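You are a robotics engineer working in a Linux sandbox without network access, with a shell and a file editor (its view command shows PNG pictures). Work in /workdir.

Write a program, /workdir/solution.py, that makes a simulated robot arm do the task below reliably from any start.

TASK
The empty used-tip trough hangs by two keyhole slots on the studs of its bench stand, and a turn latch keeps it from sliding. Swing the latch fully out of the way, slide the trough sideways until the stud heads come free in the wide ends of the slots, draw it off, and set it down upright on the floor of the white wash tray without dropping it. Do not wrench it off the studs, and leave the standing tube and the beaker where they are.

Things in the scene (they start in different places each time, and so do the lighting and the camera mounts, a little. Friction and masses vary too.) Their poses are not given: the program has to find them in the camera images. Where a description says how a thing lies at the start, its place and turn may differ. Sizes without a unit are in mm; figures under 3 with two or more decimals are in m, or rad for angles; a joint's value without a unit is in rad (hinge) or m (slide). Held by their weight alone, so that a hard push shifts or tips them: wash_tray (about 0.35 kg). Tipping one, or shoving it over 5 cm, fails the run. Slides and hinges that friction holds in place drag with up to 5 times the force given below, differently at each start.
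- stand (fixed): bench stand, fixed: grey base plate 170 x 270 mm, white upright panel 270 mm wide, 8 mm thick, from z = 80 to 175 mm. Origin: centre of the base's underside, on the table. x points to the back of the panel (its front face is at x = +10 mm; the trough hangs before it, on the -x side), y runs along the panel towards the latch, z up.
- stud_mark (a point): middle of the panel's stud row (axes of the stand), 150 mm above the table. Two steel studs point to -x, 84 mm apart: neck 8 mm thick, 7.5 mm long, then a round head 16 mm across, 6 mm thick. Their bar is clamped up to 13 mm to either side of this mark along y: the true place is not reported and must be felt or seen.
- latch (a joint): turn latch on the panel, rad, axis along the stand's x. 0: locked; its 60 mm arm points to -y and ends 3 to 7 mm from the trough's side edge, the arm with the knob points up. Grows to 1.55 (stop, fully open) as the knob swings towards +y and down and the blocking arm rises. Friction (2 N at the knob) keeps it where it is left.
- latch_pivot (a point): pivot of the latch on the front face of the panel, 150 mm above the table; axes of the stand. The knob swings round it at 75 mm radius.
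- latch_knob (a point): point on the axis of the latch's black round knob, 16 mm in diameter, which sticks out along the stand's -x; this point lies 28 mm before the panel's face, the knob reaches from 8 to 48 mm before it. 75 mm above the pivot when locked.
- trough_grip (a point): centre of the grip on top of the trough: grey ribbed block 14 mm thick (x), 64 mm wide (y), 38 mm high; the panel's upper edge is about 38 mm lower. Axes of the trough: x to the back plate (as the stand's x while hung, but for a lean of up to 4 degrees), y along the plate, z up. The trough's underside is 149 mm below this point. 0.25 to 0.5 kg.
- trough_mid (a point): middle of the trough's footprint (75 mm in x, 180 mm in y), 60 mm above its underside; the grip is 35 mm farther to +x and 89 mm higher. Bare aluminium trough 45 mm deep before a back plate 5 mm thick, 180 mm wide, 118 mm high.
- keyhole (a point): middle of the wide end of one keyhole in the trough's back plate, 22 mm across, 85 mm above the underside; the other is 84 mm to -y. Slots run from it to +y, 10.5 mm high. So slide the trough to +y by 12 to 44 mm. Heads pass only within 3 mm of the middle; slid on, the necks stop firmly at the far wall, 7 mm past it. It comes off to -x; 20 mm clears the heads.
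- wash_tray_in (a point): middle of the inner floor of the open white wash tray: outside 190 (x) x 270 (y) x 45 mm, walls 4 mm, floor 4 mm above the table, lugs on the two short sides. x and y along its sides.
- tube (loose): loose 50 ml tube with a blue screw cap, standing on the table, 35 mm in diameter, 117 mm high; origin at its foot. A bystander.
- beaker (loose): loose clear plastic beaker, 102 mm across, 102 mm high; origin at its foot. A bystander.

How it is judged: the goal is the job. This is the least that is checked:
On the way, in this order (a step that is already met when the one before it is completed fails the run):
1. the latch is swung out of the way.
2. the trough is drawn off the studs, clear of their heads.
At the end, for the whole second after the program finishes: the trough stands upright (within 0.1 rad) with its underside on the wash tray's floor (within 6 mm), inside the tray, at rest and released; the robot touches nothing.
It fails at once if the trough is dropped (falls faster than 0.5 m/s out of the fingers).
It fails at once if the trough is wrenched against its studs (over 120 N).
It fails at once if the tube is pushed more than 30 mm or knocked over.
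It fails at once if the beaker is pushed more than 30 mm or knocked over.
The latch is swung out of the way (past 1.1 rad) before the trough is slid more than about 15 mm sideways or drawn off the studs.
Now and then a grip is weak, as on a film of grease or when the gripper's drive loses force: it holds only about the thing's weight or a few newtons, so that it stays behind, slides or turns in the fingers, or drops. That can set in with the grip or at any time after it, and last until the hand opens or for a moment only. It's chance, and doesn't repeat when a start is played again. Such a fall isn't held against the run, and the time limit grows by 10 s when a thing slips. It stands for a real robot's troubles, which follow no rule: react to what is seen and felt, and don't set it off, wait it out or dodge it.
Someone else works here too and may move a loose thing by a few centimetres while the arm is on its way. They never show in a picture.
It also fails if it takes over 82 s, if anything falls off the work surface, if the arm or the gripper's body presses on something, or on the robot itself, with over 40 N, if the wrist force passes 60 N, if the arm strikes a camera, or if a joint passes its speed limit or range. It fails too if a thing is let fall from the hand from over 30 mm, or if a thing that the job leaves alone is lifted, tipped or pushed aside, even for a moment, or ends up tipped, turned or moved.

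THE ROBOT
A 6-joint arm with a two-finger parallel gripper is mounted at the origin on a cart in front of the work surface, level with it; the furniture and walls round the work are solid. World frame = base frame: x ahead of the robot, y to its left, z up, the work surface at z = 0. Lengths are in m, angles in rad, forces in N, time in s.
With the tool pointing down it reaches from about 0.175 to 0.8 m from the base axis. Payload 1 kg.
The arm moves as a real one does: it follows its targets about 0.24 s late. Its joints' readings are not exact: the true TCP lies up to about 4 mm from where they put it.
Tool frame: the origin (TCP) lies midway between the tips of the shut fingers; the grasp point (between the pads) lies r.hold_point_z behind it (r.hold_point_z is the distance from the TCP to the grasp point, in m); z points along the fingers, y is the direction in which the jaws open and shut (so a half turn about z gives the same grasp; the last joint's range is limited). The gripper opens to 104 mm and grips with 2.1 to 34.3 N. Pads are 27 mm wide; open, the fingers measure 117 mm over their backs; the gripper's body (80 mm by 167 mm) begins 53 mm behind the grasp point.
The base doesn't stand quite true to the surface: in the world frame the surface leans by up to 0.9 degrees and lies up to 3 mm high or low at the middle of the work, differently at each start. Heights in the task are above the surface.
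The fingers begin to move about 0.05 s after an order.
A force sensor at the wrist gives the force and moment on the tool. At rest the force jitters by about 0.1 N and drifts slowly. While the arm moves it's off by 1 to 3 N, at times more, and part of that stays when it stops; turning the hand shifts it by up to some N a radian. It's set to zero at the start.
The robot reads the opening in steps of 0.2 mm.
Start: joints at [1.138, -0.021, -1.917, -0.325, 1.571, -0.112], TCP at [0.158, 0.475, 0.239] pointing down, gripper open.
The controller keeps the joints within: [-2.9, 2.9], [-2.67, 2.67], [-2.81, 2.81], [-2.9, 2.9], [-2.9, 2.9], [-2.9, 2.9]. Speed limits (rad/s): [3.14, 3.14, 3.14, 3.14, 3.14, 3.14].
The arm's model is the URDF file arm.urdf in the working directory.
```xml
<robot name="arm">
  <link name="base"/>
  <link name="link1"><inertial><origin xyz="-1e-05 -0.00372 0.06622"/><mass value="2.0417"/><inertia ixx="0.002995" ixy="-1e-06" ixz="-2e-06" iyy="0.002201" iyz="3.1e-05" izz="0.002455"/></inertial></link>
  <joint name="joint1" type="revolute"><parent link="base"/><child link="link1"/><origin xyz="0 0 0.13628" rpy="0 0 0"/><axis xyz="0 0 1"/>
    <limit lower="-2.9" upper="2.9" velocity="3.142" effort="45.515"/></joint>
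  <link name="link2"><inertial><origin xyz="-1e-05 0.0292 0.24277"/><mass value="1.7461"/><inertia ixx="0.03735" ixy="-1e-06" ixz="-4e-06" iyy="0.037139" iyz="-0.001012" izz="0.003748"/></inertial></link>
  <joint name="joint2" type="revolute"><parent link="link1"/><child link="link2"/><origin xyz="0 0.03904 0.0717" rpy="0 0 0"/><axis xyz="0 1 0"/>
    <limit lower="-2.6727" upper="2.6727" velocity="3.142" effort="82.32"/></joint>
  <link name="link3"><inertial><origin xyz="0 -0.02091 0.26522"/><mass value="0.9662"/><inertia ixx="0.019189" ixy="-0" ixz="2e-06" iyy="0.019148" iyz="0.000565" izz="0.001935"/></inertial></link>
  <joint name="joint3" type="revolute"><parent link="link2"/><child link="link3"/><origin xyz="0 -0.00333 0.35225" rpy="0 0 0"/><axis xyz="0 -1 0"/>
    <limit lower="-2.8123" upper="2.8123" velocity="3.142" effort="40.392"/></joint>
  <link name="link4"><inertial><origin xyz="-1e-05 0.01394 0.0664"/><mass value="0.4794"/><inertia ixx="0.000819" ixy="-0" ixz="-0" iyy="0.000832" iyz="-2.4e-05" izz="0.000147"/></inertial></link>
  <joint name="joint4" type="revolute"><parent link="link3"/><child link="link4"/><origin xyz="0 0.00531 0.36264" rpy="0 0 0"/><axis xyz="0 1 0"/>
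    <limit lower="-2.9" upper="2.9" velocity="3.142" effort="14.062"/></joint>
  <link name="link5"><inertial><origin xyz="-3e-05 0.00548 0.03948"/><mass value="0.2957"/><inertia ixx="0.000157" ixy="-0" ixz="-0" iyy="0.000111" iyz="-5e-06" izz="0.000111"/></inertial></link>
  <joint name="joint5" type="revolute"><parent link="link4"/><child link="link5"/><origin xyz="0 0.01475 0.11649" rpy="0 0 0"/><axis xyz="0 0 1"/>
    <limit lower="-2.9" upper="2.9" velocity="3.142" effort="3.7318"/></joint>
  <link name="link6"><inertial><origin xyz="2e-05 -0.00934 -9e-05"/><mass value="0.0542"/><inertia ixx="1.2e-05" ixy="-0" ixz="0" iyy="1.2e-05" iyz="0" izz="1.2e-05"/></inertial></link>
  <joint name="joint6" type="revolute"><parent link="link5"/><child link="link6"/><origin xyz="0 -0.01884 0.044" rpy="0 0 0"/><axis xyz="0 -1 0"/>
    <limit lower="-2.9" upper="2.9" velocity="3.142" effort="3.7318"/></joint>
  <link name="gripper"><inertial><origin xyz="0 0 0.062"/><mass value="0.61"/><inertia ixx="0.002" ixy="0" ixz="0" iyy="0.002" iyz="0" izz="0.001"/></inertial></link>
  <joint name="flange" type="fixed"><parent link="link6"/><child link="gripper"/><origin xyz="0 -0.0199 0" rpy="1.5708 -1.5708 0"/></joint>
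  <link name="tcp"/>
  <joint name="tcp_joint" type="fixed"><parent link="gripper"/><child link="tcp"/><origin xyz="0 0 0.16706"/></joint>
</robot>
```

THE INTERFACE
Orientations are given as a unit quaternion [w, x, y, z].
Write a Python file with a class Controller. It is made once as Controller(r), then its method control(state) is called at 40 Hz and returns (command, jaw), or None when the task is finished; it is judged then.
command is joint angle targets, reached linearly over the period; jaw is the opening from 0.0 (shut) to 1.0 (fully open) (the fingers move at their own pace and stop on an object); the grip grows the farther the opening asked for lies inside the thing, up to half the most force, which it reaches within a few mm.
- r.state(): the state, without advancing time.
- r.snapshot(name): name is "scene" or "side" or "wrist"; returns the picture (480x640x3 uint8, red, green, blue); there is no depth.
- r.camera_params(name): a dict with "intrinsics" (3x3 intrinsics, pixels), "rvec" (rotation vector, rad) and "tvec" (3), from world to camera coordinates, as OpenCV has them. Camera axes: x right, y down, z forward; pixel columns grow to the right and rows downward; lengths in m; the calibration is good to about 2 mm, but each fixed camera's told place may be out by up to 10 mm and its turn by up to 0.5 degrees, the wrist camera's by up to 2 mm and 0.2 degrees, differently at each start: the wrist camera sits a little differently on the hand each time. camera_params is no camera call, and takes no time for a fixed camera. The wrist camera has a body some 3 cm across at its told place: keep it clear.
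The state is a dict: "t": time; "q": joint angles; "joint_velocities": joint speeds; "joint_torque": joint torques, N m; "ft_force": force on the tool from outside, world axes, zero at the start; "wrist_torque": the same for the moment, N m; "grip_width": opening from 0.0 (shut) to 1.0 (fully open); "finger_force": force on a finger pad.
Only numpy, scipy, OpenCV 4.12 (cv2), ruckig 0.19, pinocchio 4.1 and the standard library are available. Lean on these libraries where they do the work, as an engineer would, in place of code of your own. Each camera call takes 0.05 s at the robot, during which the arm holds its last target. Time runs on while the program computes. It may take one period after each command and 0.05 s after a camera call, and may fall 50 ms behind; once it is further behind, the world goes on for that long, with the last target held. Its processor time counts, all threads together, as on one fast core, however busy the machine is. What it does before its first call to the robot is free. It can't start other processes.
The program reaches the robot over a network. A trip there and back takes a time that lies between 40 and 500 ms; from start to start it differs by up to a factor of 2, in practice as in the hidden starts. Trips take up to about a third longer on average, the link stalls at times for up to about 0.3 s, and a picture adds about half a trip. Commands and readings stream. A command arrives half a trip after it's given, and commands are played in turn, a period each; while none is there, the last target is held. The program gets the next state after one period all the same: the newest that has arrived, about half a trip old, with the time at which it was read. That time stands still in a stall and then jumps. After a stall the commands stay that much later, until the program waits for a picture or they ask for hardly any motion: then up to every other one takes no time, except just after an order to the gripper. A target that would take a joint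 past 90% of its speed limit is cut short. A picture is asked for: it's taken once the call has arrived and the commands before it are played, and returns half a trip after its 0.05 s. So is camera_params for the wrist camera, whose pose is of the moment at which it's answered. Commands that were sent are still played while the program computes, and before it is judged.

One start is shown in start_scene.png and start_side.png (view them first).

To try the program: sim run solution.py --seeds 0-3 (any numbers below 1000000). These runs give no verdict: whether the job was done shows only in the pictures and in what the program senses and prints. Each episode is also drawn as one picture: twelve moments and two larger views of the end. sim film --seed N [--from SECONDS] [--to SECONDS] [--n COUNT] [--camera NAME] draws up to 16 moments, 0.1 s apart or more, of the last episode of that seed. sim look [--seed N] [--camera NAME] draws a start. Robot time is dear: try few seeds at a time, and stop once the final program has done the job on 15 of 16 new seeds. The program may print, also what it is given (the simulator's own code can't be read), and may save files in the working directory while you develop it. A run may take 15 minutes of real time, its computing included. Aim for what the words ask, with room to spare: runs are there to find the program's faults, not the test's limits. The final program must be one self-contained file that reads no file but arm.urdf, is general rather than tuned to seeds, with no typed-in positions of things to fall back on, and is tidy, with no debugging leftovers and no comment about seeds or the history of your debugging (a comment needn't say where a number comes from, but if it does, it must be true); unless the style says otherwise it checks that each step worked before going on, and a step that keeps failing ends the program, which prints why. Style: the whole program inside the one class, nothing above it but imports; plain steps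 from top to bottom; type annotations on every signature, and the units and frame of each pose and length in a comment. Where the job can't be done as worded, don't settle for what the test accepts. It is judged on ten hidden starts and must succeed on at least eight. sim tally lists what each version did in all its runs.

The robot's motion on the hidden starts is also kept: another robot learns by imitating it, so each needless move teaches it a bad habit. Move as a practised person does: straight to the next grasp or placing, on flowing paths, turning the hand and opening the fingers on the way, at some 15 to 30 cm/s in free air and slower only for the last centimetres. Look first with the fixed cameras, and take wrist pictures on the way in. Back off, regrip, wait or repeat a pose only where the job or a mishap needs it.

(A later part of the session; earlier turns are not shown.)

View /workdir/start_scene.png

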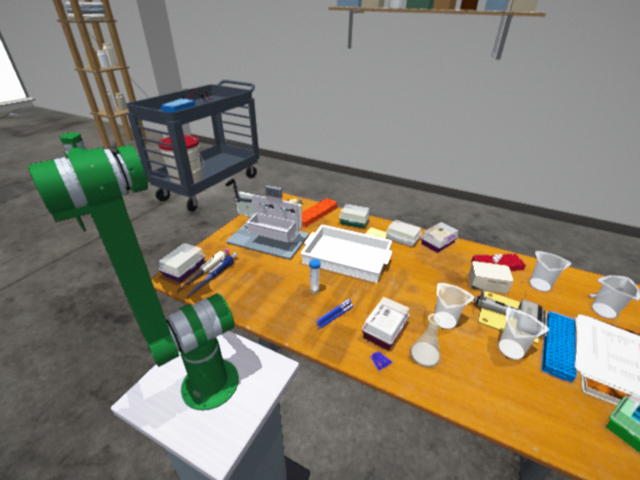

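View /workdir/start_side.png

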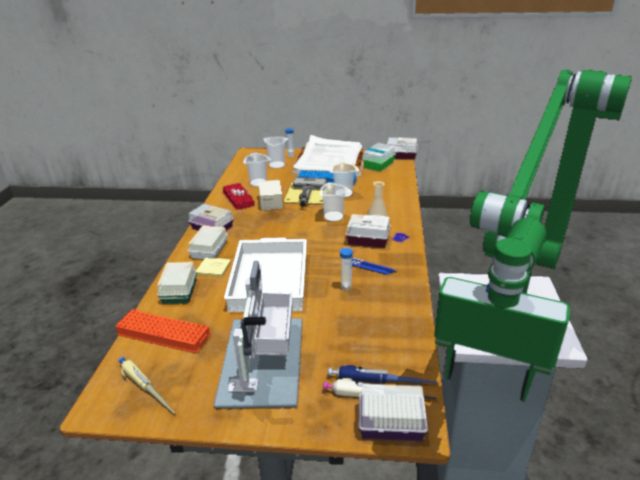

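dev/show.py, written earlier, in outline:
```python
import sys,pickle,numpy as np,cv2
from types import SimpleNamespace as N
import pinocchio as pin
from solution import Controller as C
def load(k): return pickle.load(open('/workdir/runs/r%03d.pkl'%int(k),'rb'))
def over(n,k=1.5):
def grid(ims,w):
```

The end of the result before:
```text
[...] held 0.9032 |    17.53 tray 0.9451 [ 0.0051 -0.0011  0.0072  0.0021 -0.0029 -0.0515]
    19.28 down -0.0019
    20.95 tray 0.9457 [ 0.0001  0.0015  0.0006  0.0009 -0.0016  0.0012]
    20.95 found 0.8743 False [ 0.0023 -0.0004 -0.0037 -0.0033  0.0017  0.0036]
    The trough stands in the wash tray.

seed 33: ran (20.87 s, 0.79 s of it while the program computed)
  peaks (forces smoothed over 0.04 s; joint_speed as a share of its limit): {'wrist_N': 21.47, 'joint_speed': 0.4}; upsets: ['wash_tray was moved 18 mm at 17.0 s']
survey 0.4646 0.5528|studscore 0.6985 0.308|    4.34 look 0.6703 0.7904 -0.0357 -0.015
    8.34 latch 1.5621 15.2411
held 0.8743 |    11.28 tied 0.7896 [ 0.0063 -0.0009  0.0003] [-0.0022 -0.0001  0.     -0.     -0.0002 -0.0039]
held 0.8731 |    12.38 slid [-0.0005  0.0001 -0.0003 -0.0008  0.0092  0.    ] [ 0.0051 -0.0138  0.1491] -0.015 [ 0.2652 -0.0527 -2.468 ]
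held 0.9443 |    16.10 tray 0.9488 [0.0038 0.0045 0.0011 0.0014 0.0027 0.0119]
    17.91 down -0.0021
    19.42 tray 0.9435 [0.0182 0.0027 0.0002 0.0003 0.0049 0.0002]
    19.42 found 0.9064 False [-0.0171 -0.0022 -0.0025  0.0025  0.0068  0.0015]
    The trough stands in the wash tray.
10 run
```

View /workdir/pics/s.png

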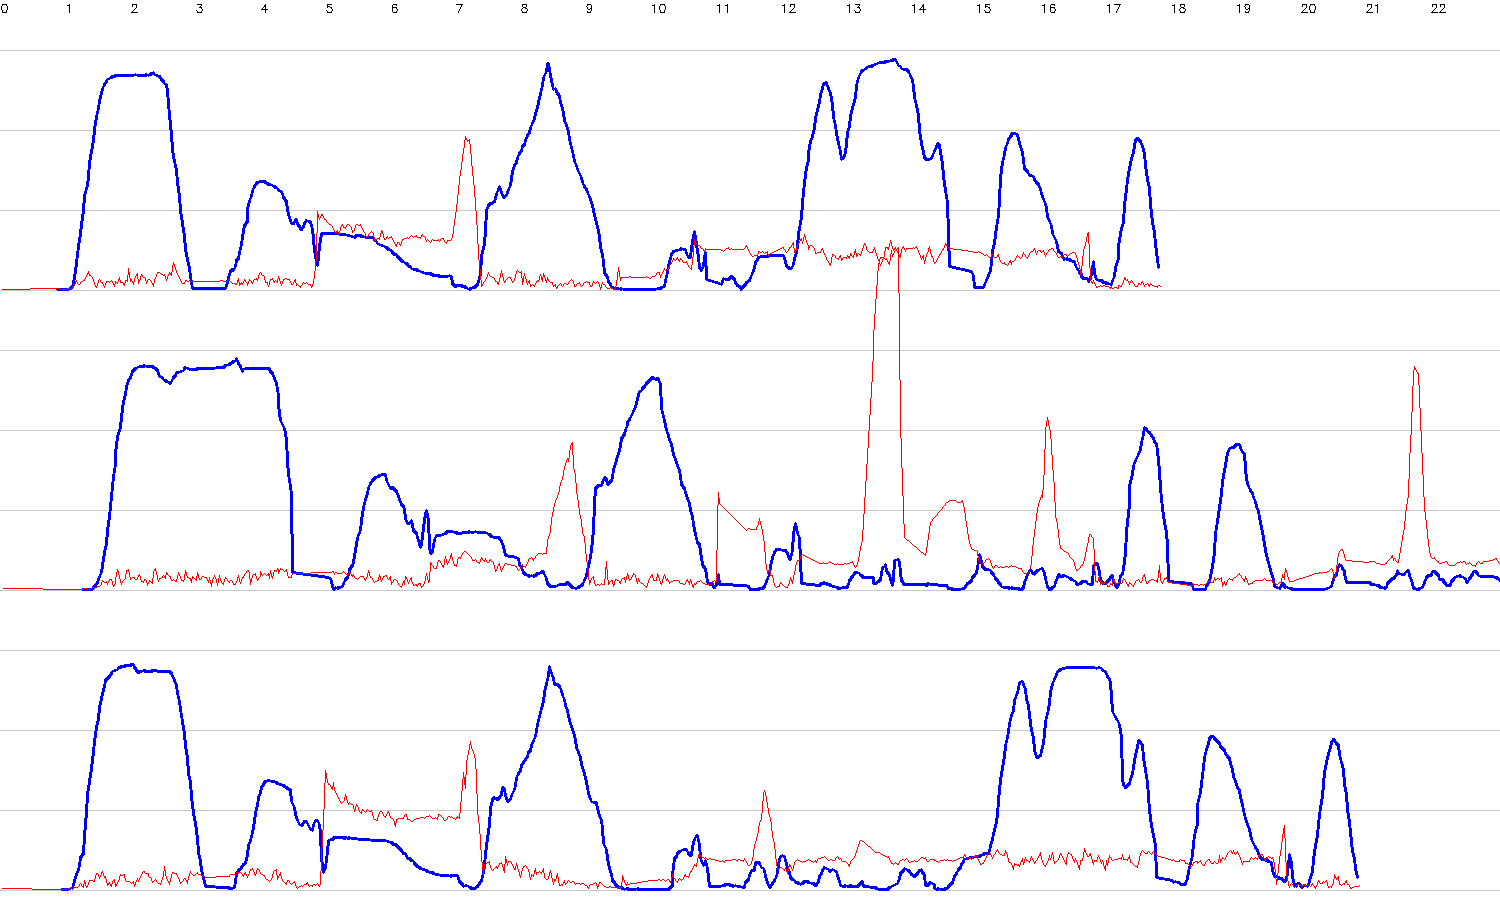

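```bash
cd /workdir; grep -E "^seed.*ran|saved" dev/out.txt | paste - - | awk '{print $2,$NF}' | xargs; python3 dev/show.py log 35 10.8 14.6 3; echo;  python3 dev/show.py log 38 10.7 12 3; python3 - <<'E'
import sys,glob;sys.path.insert(0,'dev')
from show import *
ims=[]
for k in range(32,42):
    log,notes,*_=load(k)
    if k in(35,38) or [n for n in notes if n['name']=='studscore'][0]['a'][0]<.3: print(k);ims+=[over(n,1.7)[100:800,200:900] for n in notes if n['name'] in('look','gripped')][:2]
grid(ims[::2]+ims[1::2],3)
E
```

View /workdir/pics/s.png

```text
24: 34 25: 33 26: 32 27: 35 28: 38 29: 36 30: 37 31: 39 32: 41 33: 40
10.88 [  8.1 -35.6 194.7] [  8.6 -35.3 195.9] F [0.2 0.6 0.1] M [1.4 0.8 0. ] 0.00 43.7 0.0
10.93 [  8.1 -35.6 194.7] [  8.7 -35.3 195.5] F [-0.   0.7  0.2] M [ 0.6  1.1 -0.5] 0.00 42.5 0.0
11.02 [  8.1 -35.6 194.7] [  8.6 -35.2 195.2] F [-0.9 -0.2  0.1] M [-12.   16.3  -1. ] 0.00 23.8 0.3
11.07 [  8.  -35.6 194.7] [  7.8 -36.  195.4] F [-7.1  3.   7.6] M [ 33.3 167.2  -1.9] 0.00 15.0 17.2
11.54 [  7.5 -35.5 194.9] [  6.7 -37.7 195.4] F [-5.7  2.5  4.3] M [ 29.5 120.9   5.1] 0.00 14.2 17.0
11.61 [  6.5 -34.6 195.7] [  6.7 -37.7 195.4] F [-5.6  2.6  4.4] M [ 30.5 119.3   5.1] 0.00 14.2 17.0
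11.67 [  5.2 -32.2 196.5] [  6.7 -37.7 195.3] F [-6.   2.7  5. ] M [ 34.2 126.6   6. ] 0.00 14.2 17.0
11.76 [  4.3 -29.  196.9] [  6.5 -37.7 195.3] F [-4.   1.1  4. ] M [11.8 88.6  4. ] 0.00 14.2 16.9
11.84 [  3.9 -25.7 197. ] [  5.6 -36.9 195.4] F [-1.6 -0.3  2.1] M [-19.7  23.9  10.2] 0.00 14.1 17.0
11.92 [  3.7 -22.4 196.9] [  4.8 -33.9 195.4] F [-0.2 -0.   0.5] M [-9.9 -8.6  0.3] 0.00 13.9 17.1
11.99 [  3.6 -19.1 196.8] [  4.1 -30.2 195.6] F [ 0.3  0.1 -0.4] M [-8.9 -5.3  0.9] 0.00 13.9 17.1
12.03 [  3.5 -16.6 196.6] [  3.8 -28.1 195.6] F [ 0.5  0.4 -0.2] M [-6.3 -4.8 -0.8] 0.00 13.9 17.1
12.14 [  3.5 -15.6 196.5] [  3.4 -23.3 195.9] F [ 0.7 -0.6 -0. ] M [-29.2 -11.6  -0.4] 0.00 13.9 17.1
12.21 [  3.5 -15.5 196.5] [  3.3 -20.  195.8] F [ 0.2  0.1 -1.6] M [-1.6 -2.9 -0.8] 0.00 13.9 17.1
12.27 [  3.5 -15.5 196.5] [  3.4 -15.5 194. ] F [-0.7  1.1 -3.5] M [15.6 -4.6  0.6] 0.00 13.9 17.1
12.61 [  3.5 -15.5 196.5] [  3.8 -13.3 195.3] F [ 0.1  0.7 -3.3] M [ 5.6 -1.3  0.3] 0.00 13.9 17.1
12.69 [  3.5 -15.5 196.5] [  3.5 -13.9 195.4] F [ 0.1  0.7 -3.3] M [ 8.  -3.6 -0.5] 0.00 13.9 17.1
12.76 [  3.5 -15.5 196.5] [  3.3 -14.4 195.4] F [ 0.2  1.2 -3.3] M [ 6.1 -2.1  0.8] 0.00 13.9 17.1
12.84 [  3.4 -15.5 196.5] [  3.2 -14.7 195.5] F [ 0.2  0.9 -3.1] M [ 8.2 -2.9  0.9] 0.00 13.9 17.1
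12.90 [  2.2 -15.5 196.5] [  3.1 -14.9 195.5] F [ 0.1  1.  -3.1] M [ 5.  -2.2  2.1] 0.00 13.9 17.1
12.99 [ -0.  -15.5 196.5] [  3.1 -15.1 195.6] F [ 0.1  0.8 -3.2] M [ 4.8 -4.   1.8] 0.00 13.9 17.1
13.05 [ -2.8 -15.5 196.5] [  3.  -15.2 195.9] F [ 0.1  0.9 -3.2] M [ 8.5 -2.6  0.7] 0.00 13.9 17.1
13.14 [ -5.7 -15.5 196.5] [  2.9 -15.8 197.3] F [ 0.6  0.5 -2.9] M [ 6.1 -8.1 -1.2] 0.00 13.9 17.1
13.22 [ -8.8 -15.5 196.5] [  1.7 -15.9 198.3] F [ 2.3  0.3 -3.8] M [ -0.9 -35.1  11.9] 0.00 13.9 17.1
13.28 [-12.  -15.5 196.5] [  0.9 -15.5 198.9] F [ 5.2  0.4 -3.8] M [  -8.3 -116.6    6.3] 0.00 13.9 17.2
13.28 [-15.3 -15.5 196.5] [  0.9 -15.5 198.9] F [ 5.2  0.4 -3.8] M [  -8.3 -116.6    6.3] 0.00 13.9 17.2
13.43 [ -1.  -14.8 199.7] [ -1.1 -14.7 199.7] F [ 25.6  -7.7 -13.9] M [-147.1 -455.5    3.6] 0.00 14.1 17.1
13.51 [ -0.3 -14.9 199.3] [ -1.7 -14.6 199.8] F [ 34.7 -11.3 -18. ] M [-212.6 -597.5    2.1] 0.00 14.2 17.0
13.58 [  1.3 -15.1 198.1] [ -3.3 -14.6 199.7] F [ 35.4 -11.9 -18.1] M [-216.7 -606.9   -0.8] 0.00 16.7 17.0
13.64 [  2.9 -15.4 196.9] [ -5.1 -14.5 199.6] F [ 35.7 -11.4 -17.7] M [-219.1 -603.2   -3.6] 0.00 20.1 17.0
13.73 [  3.5 -15.5 196.5] [ -6.  -14.5 199.6] F [ 34.6 -11.8 -20. ] M [-218.8 -588.3   -3.9] 0.00 21.8 16.8
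13.82 [ -3.  -14.5 199.7] [ -3.  -14.5 199.7] F [ 35.4 -12.  -20.7] M [-221.2 -600.2   -0.7] 0.00 15.7 16.9
13.88 [ -3.  -14.5 199.7] [ -1.7 -14.5 199.7] F [15.1 -3.3 -7.2] M [ -72.7 -276.1    3.8] 0.00 14.2 17.1
14.26 [ -3.  -14.5 199.7] [ -0.2 -15.3 198. ] F [ 2.5 -0.2 -4.2] M [ -5.9 -48.8   2.7] 0.00 14.1 17.0
14.54 [ -2.7 -14.5 199.7] [ -1.5 -14.1 198.3] F [ 7.5 -1.5 -7.4] M [ -41.8 -127.9   26.5] 0.00 14.1 17.1

10.73 [  6.6 -12.8 197. ] [  5.4 -16.7 195.6] F [-0.5  0.1 -3.6] M [ 3.6 -2.2  0.1] 0.00 13.9 17.2
10.82 [  6.6 -12.8 197. ] [  5.  -13.4 195.1] F [ 0.8 -0.7 -3.9] M [-20.5 -24.6   1.7] 0.00 13.9 17.2
10.88 [  6.6 -12.8 197. ] [  4.9 -11.  195.5] F [ 0.9  0.5 -3.6] M [  6.6 -29.4   0.6] 0.00 13.9 17.2
11.11 [  6.6 -12.8 197. ] [  5.5 -11.3 196. ] F [ 0.  -0.2 -3.7] M [ 2.  -5.  -1.1] 0.00 13.9 17.2
11.18 [  6.6 -12.8 197. ] [  5.8 -11.6 196.2] F [ 0.1  0.3 -3.6] M [ 2.3 -3.4 -0.3] 0.00 13.9 17.2
11.27 [  6.4 -12.8 197. ] [  6.1 -12.  196.4] F [ 0.1  0.1 -3.9] M [ 0.1 -5.1  0.8] 0.00 13.9 17.2
11.34 [  5.3 -12.8 197. ] [  6.2 -12.3 196.5] F [ 0.1  0.3 -3.6] M [ 1.9 -5.1 -0.1] 0.00 13.9 17.2
11.42 [  3.  -12.8 197. ] [  6.4 -12.6 196.5] F [ 0.   0.3 -3.7] M [ 1.7 -5.5 -1.1] 0.00 13.9 17.2
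11.47 [  0.2 -12.8 197. ] [  6.4 -12.7 196.7] F [ 0.2  0.6 -3.6] M [ 1.  -6.9  2.3] 0.00 13.9 17.1
11.57 [ -2.7 -12.8 197. ] [  5.1 -13.6 197.3] F [ 0.1  0.2 -3.3] M [ 2.4 -8.   0.8] 0.00 13.9 17.2
11.62 [ -5.7 -12.8 197. ] [  4.3 -14.6 198. ] F [ 4.   1.3 -4.1] M [ 21.6 -97.7   2.4] 0.00 13.9 17.2
11.71 [  4.  -15.8 198.9] [  3.  -16.4 199.6] F [ 7.5 -0.1 -4.5] M [  -3.1 -172.     5.5] 0.00 14.2 17.4
11.78 [  4.8 -14.9 198.3] [  1.7 -16.6 200.8] F [10.8  0.3 -5.6] M [  12.7 -242.    12.9] 0.00 14.4 17.2
11.86 [  5.9 -13.6 197.5] [  1.7 -16.5 201.1] F [ 8.1  0.6 -4. ] M [  10.2 -197.1   13.6] 0.00 14.4 17.2
11.94 [  6.5 -12.9 197. ] [  2.5 -16.1 201. ] F [ 2.9  0.3 -1.7] M [ -3.5 -75.    8.6] 0.00 14.2 17.0
12.00 [  6.6 -12.8 197. ] [  2.9 -14.9 199.7] F [ 1.5  0.2 -2.4] M [  7.9 -39.4   7.4] 0.00 14.2 16.9
34
35
38
```

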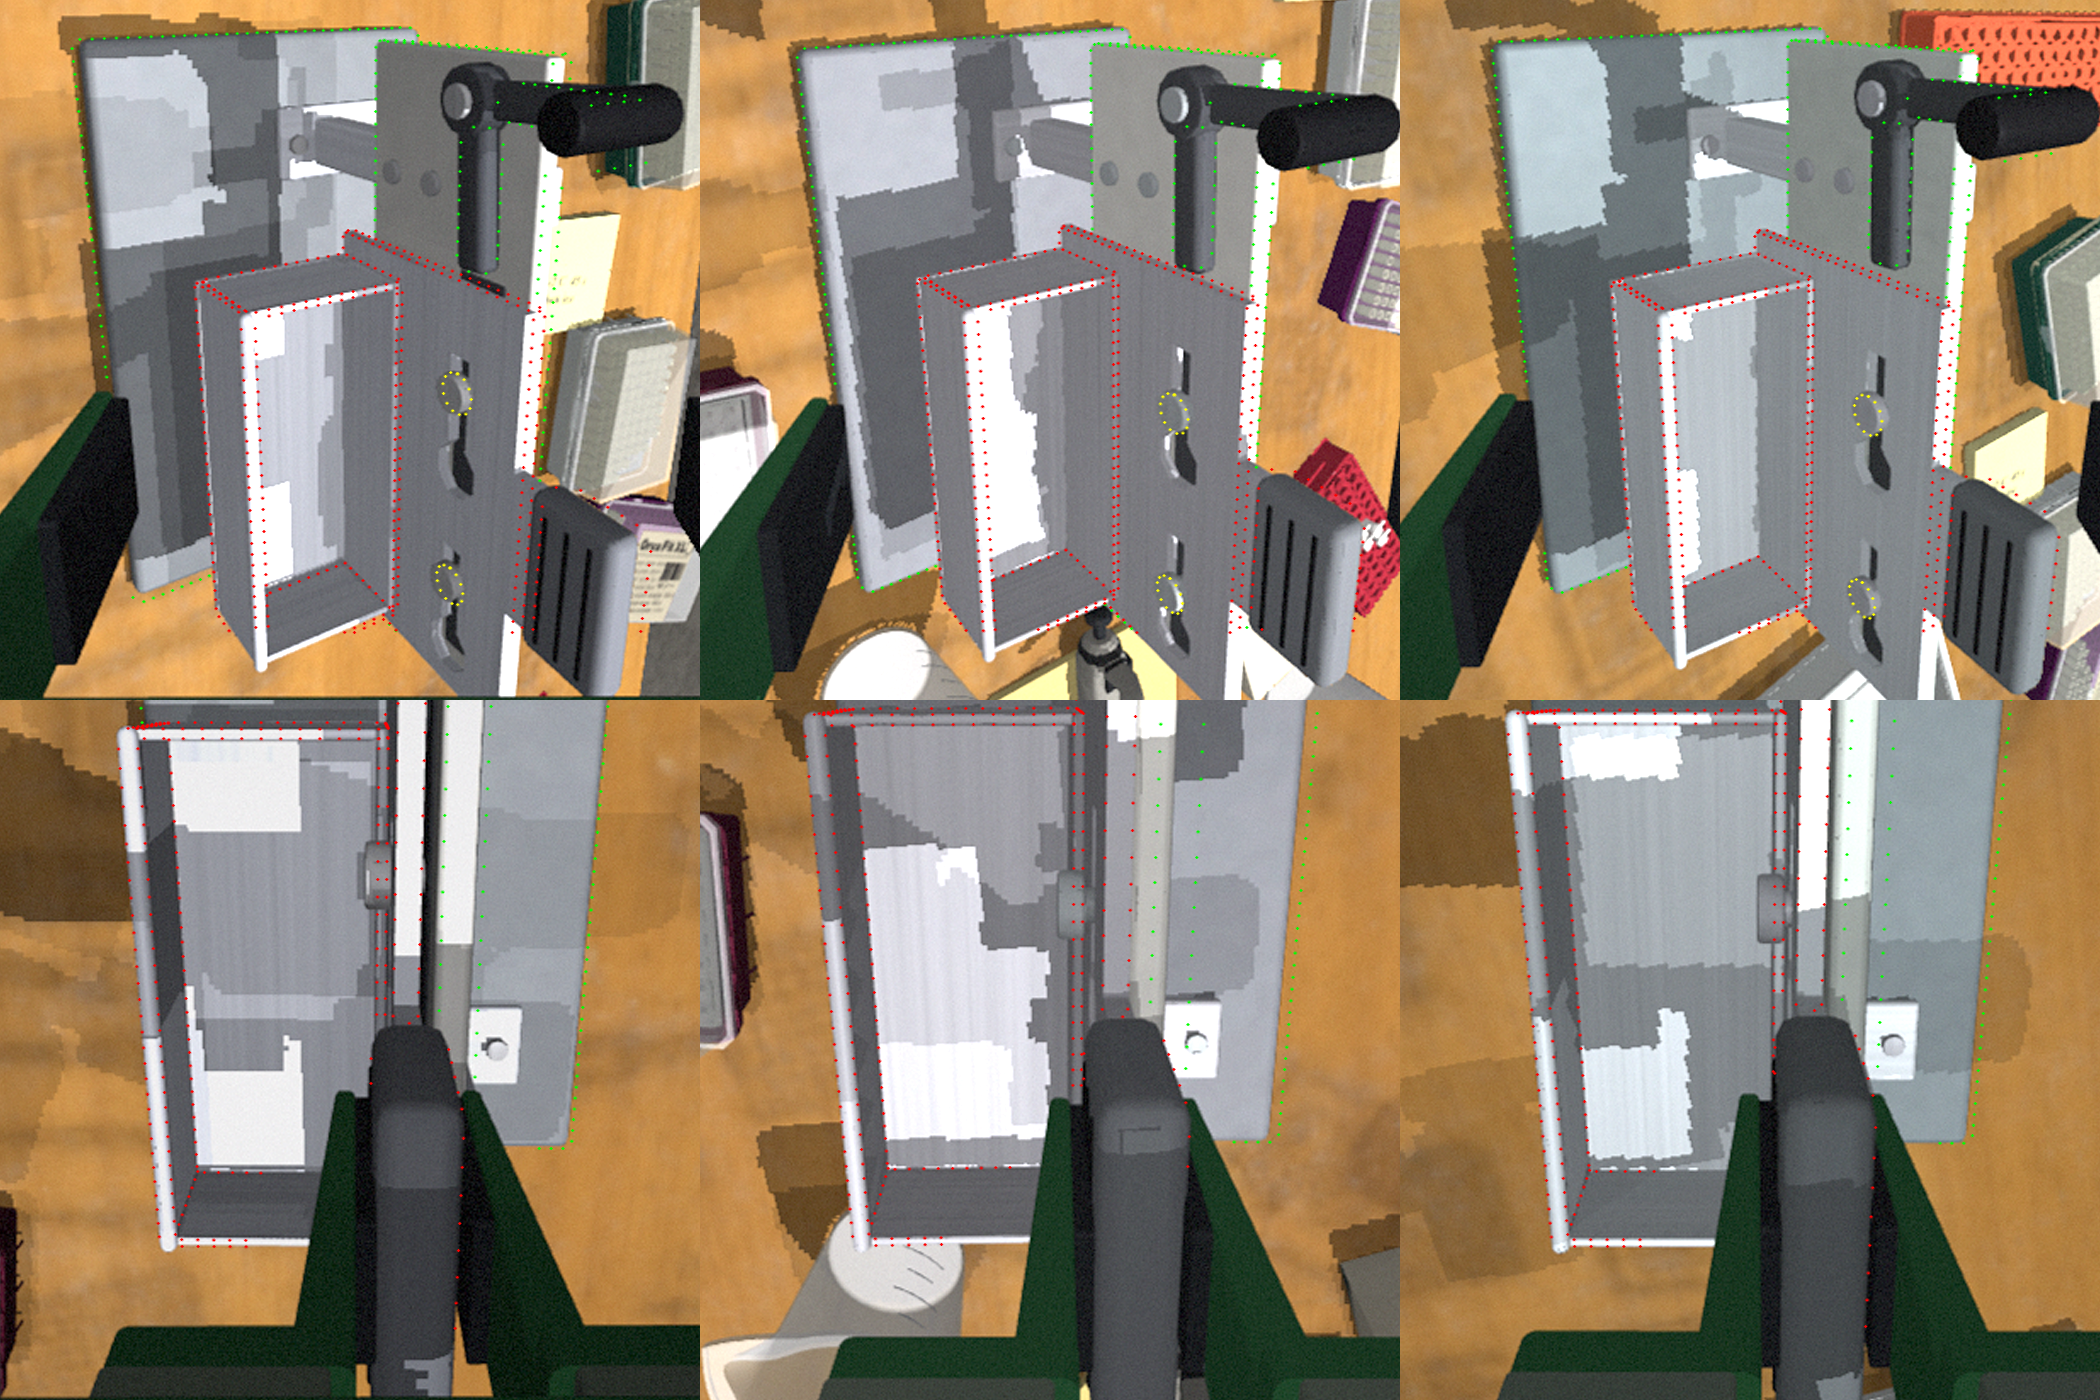

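```bash
cd /workdir; cat > dev/stic.py <<'E'
import sys,glob;sys.path.insert(0,'dev')
from show import *
np.set_printoptions(precision=1,suppress=True,linewidth=220)
for k in [15,16,17,19,20,21,22,24,25,26,32,33,34,36,37,39,40,41,35,38]:
    log,notes,*_=load(k);n=[n for n in notes if n['name']=='slid'][0];i0=n['i'];Si=np.linalg.inv(n['stand'])
    T0=log[i0][1];q0=c.inverse(T0,log[i0][0]['q']);q1=c.inverse(log[i0+20][1],q0);dirn=(q1-q0)/np.linalg.norm((log[i0+20][1]-T0)[:3,3])*1e-3
    P=np.array([(Si@c.forward(log[i][0]['q']))[:3,3]-(Si@T0)[:3,3] for i in range(i0,i0+40)])*1e3
    out=[P[np.argmax(P[:,0]<P[0,0]-d)][1:] for d in(1,2.5,5)]
    # breakaway: planned joint travel (delayed 7 ticks) when the joint has first moved 0.5 mrad
    Q=np.array([log[i][0]['q'] for i in range(i0,i0+40)]);D=np.array([c.inverse(log[max(i-6,i0)][1],q0) for i in range(i0,i0+40)])
    lag=((D-Q)*np.sign(dirn))[8:28].max(0)*1e3
    print(k,'y%.2f'%n['stand'][1,3],'start',P[0],'yz',*out,'mrad/mm',dirn*1e3,'lag',lag)
E
python3 dev/stic.py; cat > dev/look.py <<'E'
import sys,glob,time;sys.path.insert(0,'dev')
from show import *
cv2.setNumThreads(1);c.free_y=0;c.note=lambda*a:print('stud %.2f %.2f'%a[2:],end=' ')
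np.set_printoptions(precision=1,suppress=True,linewidth=220)
for k in [1,2,3,4]+list(range(5,27))+list(range(31,42)):
    log,notes,*_=load(k);n=[n for n in notes if n['name']=='look'][0];v=mkview(n);c.latch_angle=0;c.free_y=0;t=time.time()
    g=c.align(v,c.loaded_stand(),notes[3]['stand'] if notes[3].get('stand') is not None else notes[2]['stand'],(.028,.028,.012,0,0,.08),.004)
    fits=[]
    for d in(-.02,0,.02):
        s=g.copy();s[:3,3]+=d*(v.eye-(g@[0,0,.1,1])[:3])
        for _ in range(2): s,sup=c.refine(v,c.loaded_stand(),s,(.01,.01,.01,.01,.01,.05))
        fits.append((s,sup))
    s,sup=max(fits,key=lambda f:f[1]);s,s1=c.refine(v,c.stand_parts(),s,(.005,.005,.005,.01,.01,.02),[(c.TROUGH,s@c.hung(-.035))]);c.stand=s
    T,s2=c.fit_trough(v,s@c.hung(-.035),(3e-4,3e-3,2e-4,1e-3,.02,2e-3));c.hang_y=c.on_stand(T)[1];f=c.find_studs(v)+.028
    print(k,np.array([f[1] for f in fits])*100,'%.2f %.2f (was %.2f %.2f)'%(s1,s2,*n['a'][:2]),c.vector(np.linalg.inv(n['stand'])@s)*1e3,'dslide %.1f'%((f-c.hang_y-n['free_y']+n['hang_y'])*1e3),'%.2fs'%(time.time()-t))
E
OMP_NUM_THREADS=1 python3 dev/look.py
```

```text
15 y-0.18 start [ 0.4  1.2 -0.3] yz [-0.8 -0.3] [-0.6  0.2] [0.  0.1] mrad/mm [-1.  -2.4 -2.9 -0.5  0.  -1. ] lag [3.8 7.5 9.2 1.6 0.7 3.6]
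16 y0.12 start [-0.8  1.  -0.4] yz [-1.3  0.4] [-1.3  0.3] [-0.6  0.1] mrad/mm [ 0.6 -2.6 -2.6 -0.  -0.   0.6] lag [ 4.5 11.2 11.7  0.3  1.4  4.7]
17 y-0.26 start [-0.9 -0.6 -1. ] yz [-0.9  2. ] [-0.6  1.5] [-0.1  0.8] mrad/mm [-0.6 -2.5 -3.6 -1.1  0.  -0.6] lag [ 2.5  7.9 13.   3.4  1.5  4.1]
19 y0.07 start [-1.2  1.4 -1.3] yz [-0.   0.4] [-0.1  0.3] [-0.2  0.1] mrad/mm [ 0.1 -2.6 -3.3 -0.6 -0.   0.1] lag [ 1.1  5.8  7.4  1.2  0.4 -0.2]
20 y-0.18 start [-0.7 -0.2 -1.2] yz [-0.5  1.4] [-0.5  1.4] [-0.3  0.8] mrad/mm [-0.5 -2.6 -3.7 -1.1  0.  -0.5] lag [ 2.3 12.5 18.5  5.4 -0.1  3. ]
21 y-0.21 start [-0.1  1.3 -0.6] yz [0.  0.6] [-0.   0.5] [-0.   0.3] mrad/mm [-0.5 -2.6 -3.4 -0.9  0.  -0.5] lag [ 2.7 14.1 19.   4.6 -0.1  2.9]
22 y0.20 start [-0.8  0.9 -0.7] yz [-0.4  0.6] [-0.7  0.4] [-0.8  0.2] mrad/mm [ 0.7 -2.3 -3.  -0.7  0.   0.7] lag [ 3.9  7.4 10.1  2.1  0.2  2. ]
24 y-0.10 start [-0.7  0.8 -0.7] yz [0.1 0.6] [0.1 0.5] [0.1 0.2] mrad/mm [-0.2 -2.7 -3.2 -0.6 -0.  -0.2] lag [ 0.5  8.4 10.5  1.8  2.3  3.2]
25 y-0.30 start [-0.3  0.5 -0.9] yz [-0.   0.4] [0.3 0.3] [0.5 0.2] mrad/mm [-0.9 -2.3 -3.2 -0.9  0.  -0.9] lag [ 2.7  5.1  7.4  2.1 -0.2  2.8]
26 y-0.19 start [ 0.1  1.9 -1.6] yz [-1.  -0.7] [-0.4  0.2] [-0.3  0.1] mrad/mm [-0.8 -2.4 -3.4 -1.   0.  -0.8] lag [1.6 5.9 8.4 2.5 0.3 2.3]
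32 y0.13 start [-0.5  0.6 -0.8] yz [-0.7  0.6] [-0.8  0.5] [-0.7  0.2] mrad/mm [ 0.1 -2.7 -3.  -0.4  0.   0.1] lag [ 2.  11.5 13.1  1.4  1.8 -0.3]
33 y0.03 start [-0.1 -0.9 -0.4] yz [-0.9  0.2] [-1.   0.1] [-1. -0.] mrad/mm [ 0.  -2.6 -3.3 -0.7  0.   0. ] lag [ 2.   7.2  9.   1.7 -0.3 -0.5]
34 y-0.12 start [-0.1  1.6 -1.1] yz [0.3 0.1] [0.2 0. ] [0.1 0. ] mrad/mm [-0.5 -2.6 -3.3 -0.7 -0.  -0.5] lag [ 1.9  9.4 11.7  2.4  0.2  2. ]
36 y0.19 start [ 0.2 -0.8 -0.1] yz [-0.4 -0.2] [-0.5 -0.4] [-0.4 -0.4] mrad/mm [ 0.5 -2.4 -3.2 -0.8  0.   0.5] lag [ 3.2 13.5 17.4  4.2  1.3  2.5]
37 y0.16 start [-1.3  0.4 -1.6] yz [-0.5  0.2] [-0.5  0.1] [-0.2 -0. ] mrad/mm [ 0.5 -2.5 -2.9 -0.4  0.   0.5] lag [1.8 7.4 8.8 1.3 1.8 1.8]
39 y-0.19 start [ 0.1  1.3 -0.5] yz [0.  0.4] [-0.   0.4] [-0.   0.2] mrad/mm [-0.6 -2.6 -3.6 -1.1  0.  -0.6] lag [ 1.9  8.4 12.   3.5  0.   2.2]
40 y-0.20 start [-0.3  1.1 -0.9] yz [-0.7  0.4] [-0.6  0.4] [-0.4  0.2] mrad/mm [-0.5 -2.6 -3.6 -1.  -0.  -0.5] lag [ 3.8 21.4 29.4  7.9  1.1  4.7]
41 y-0.23 start [-0.2  1.3 -1. ] yz [-0.3  1.6] [-0.3  1.5] [-0.2  1. ] mrad/mm [-0.7 -2.5 -3.2 -0.7  0.  -0.7] lag [ 3.2 10.9 14.8  3.1  0.1  4. ]
35 y-0.31 start [-0.2  1.  -1. ] yz [-0.5  1.6] [0.7 3.2] [0.9 3.2] mrad/mm [-0.9 -2.3 -3.2 -0.8  0.  -0.9] lag [ 7.9 19.9 30.4  3.4 -0.1  6. ]
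38 y0.10 start [-0.7  1.  -0.7] yz [-1.1  0.4] [-3.6  2.6] [ 1.  -0.7] mrad/mm [-0.5 -3.1 -3.3 -1.8 -1.3 -0.4] lag [ 0.8  6.4 12.6  0.6  0.4  1.8]
stud 0.62 0.20 1 [68.3 69.5 63.6] 0.75 0.70 (was 0.66 0.57) [ 0.2 -0.2  0.5 -0.9 -0.4  0.1] dslide -1.1 0.29s
stud 0.66 0.29 2 [71.3 71.  70.6] 0.72 0.75 (was 0.65 0.57) [-0.6 -0.1  0.3  7.2  5.2  6.2] dslide -0.2 0.30s
stud 0.75 0.32 3 [66.3 66.2 66.2] 0.76 0.61 (was 0.70 0.55) [ 0.2  0.1  1.6  1.6 -7.7  4.4] dslide 0.9 0.28s
stud 0.63 0.21 4 [76.  75.6 75.8] 0.82 0.72 (was 0.77 0.56) [-0.  -0.2  0.4 -1.7  1.5 -0.7] dslide -0.7 0.22s
stud 0.76 0.22 5 [70.1 70.5 70.6] 0.73 0.72 (was 0.66 0.73) [ 0.4 -0.1 -0.5 -0.3  3.1 -1.3] dslide -0.9 0.23s
stud 0.76 0.32 6 [67.8 66.9 67.1] 0.76 0.71 (was 0.72 0.71) [-0.3 -0.1  0.9 -0.3 -0.   1.9] dslide -0.3 0.23s
stud 0.78 0.30 7 [67.6 68.1 67.8] 0.80 0.69 (was 0.70 0.68) [ 0.3  0.   1.1 -0.3 -5.7  2.2] dslide -0.2 0.22s
stud 0.72 0.24 8 [69.9 69.9 59.6] 0.74 0.70 (was 0.66 0.70) [ 0.3 -0.   0.6  0.5 -2.2  1.1] dslide -0.3 0.25s
stud 0.65 0.28 9 [69.7 70.3 69.8] 0.71 0.68 (was 0.63 0.70) [ 0.3 -0.4  0.1 -2.   1.5  1.2] dslide -1.3 0.24s
stud 0.74 0.34 10 [64.7 65.5 52.3] 0.67 0.71 (was 0.63 0.70) [ 0.5 -0.2 -0.5  0.3  3.1  0.4] dslide -0.9 0.23s
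stud 0.66 0.26 11 [73.3 73.6 73.6] 0.73 0.75 (was 0.64 0.75) [ 0.2 -0.2  0.9 -4.2 -2.1 -0.9] dslide -0.0 0.22s
stud 0.61 0.28 12 [67.4 67.5 66.4] 0.78 0.76 (was 0.71 0.75) [ 0.1 -0.1  0.8 -1.7 -2.1  0.2] dslide -18.7 0.25s
stud 0.77 0.21 13 [63.4 63.2 61.6] 0.77 0.63 (was 0.64 0.63) [  1.3  -0.6   1.3  -3.3 -11.3   9. ] dslide -0.6 0.23s
stud 0.74 0.32 14 [69.  69.3 69.2] 0.78 0.65 (was 0.77 0.47) [ 0.9  0.1 -2.2  1.8 -2.2 -3.2] dslide -17.8 0.24s
stud 0.66 0.25 15 [73.6 73.9 73.8] 0.71 0.75 (was 0.64 0.76) [ 0.1 -0.2  0.9 -2.8 -1.9 -0.1] dslide 0.3 0.22s
stud 0.63 0.28 16 [68.4 68.4 63.8] 0.76 0.76 (was 0.71 0.76) [ 0.2 -0.1  0.7 -0.9 -2.   0.4] dslide 0.2 0.22s
stud 0.78 0.21 17 [62.2 62.7 60.2] 0.79 0.63 (was 0.67 0.62) [  1.2  -0.5   1.4  -2.6 -11.9   7.3] dslide -0.1 0.20s
stud 0.74 0.32 18 [69.1 68.9 69. ] 0.77 0.65 (was 0.76 0.46) [ 1.   0.  -2.4  1.  -2.4 -4.1] dslide 1.0 0.23s
stud 0.68 0.19 19 [70.2 70.4 70.1] 0.87 0.72 (was 0.86 0.71) [ 0.2 -0.2  1.  -1.4 -4.2  1.7] dslide -0.1 0.23s
stud 0.80 0.24 20 [72.1 72.3 72.3] 0.73 0.70 (was 0.71 0.71) [ 0.1 -0.2  0.9 -1.2 -2.7  0.7] dslide -0.0 0.24s
stud 0.77 0.28 21 [73.5 73.2 73.3] 0.87 0.70 (was 0.79 0.71) [ 0.2 -0.1  1.  -1.5 -4.8  1. ] dslide 0.2 0.24s
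stud 0.76 0.27 22 [68.9 69.4 69.5] 0.69 0.72 (was 0.72 0.70) [-2.7  0.2  1.5  0.8 11.3  0.2] dslide 0.4 0.23s
stud 0.75 0.32 23 [58.6 59.  52.3] 0.62 0.60 (was 0.66 0.54) [ 0.9  0.1 -1.3  1.6  6.8  0.1] dslide -0.9 0.23s
stud 0.67 0.25 24 [68.  68.3 68. ] 0.71 0.70 (was 0.65 0.69) [ 0.3 -0.   0.5  0.6 -2.   0.6] dslide 0.2 0.23s
stud 0.58 0.30 25 [67.4 67.6 58. ] 0.58 0.72 (was 0.69 0.72) [ 0.4 -2.1  0.3  0.5 -2.   2.3] dslide 0.0 0.23s
stud 0.76 0.29 26 [68.6 61.6 67.4] 0.79 0.74 (was 0.77 0.74) [-0.1 -0.1  0.3  0.3  2.5  2.7] dslide 0.3 0.23s
stud 0.68 0.28 31 [71.5 73.1 74. ] 0.78 0.68 (was 0.75 0.71) [-0.1  0.3  0.9 -9.8 -4.  -2.4] dslide 0.5 0.23s
stud 0.65 0.24 32 [75.1 75.1 75.4] 0.84 0.75 (was 0.83 0.75) [ 0.  -0.   0.1 -0.1 -0.7 -0. ] dslide -0.0 0.22s
stud 0.54 0.17 33 [68.  67.9 68. ] 0.79 0.66 (was 0.79 0.66) [-0.  -0.  -0.1 -0.   1.  -0.2] dslide 0.0 0.24s
stud 0.60 0.23 34 [62.6 57.6 57.9] 0.63 0.71 (was 0.64 0.57) [ 1.7  0.3 -4.2  8.4 -4.4  3.1] dslide -0.6 0.24s
stud 0.56 0.32 35 [68.  67.2 68.4] 0.78 0.64 (was 0.80 0.64) [-0.   0.   0.1  0.3 -0.8  0.6] dslide -0.1 0.23s
stud 0.71 0.23 36 [74.8 74.8 74.9] 0.83 0.72 (was 0.84 0.72) [-0.  -0.  -0.1 -0.   0.5 -0.1] dslide -0.2 0.23s
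stud 0.62 0.30 37 [67.9 63.9 61.3] 0.90 0.73 (was 0.81 0.73) [  3.1  -0.2  -0.4  -1.2 -16.3   0.2] dslide -0.5 0.24s
stud 0.63 0.29 38 [61.  61.  54.6] 0.83 0.65 (was 0.83 0.64) [-0.   0.   0.3  0.3 -2.2 -0. ] dslide 0.2 0.23s
stud 0.55 0.14 39 [60.2 62.7 59.9] 0.81 0.65 (was 0.80 0.64) [ 0.   0.  -0.   0.1 -0.2 -0.3] dslide -0.2 0.24s
stud 0.69 0.32 40 [69.9 70.  59.7] 0.67 0.79 (was 0.67 0.79) [-0.  -0.  -0.1 -0.1  0.9 -0.1] dslide 0.1 0.24s
stud 0.74 0.30 41 [71.6 71.2 70.9] 0.80 0.71 (was 0.81 0.71) [ 0.   0.   0.2  0.4 -1.3  0.5] dslide 0.2 0.22s
```

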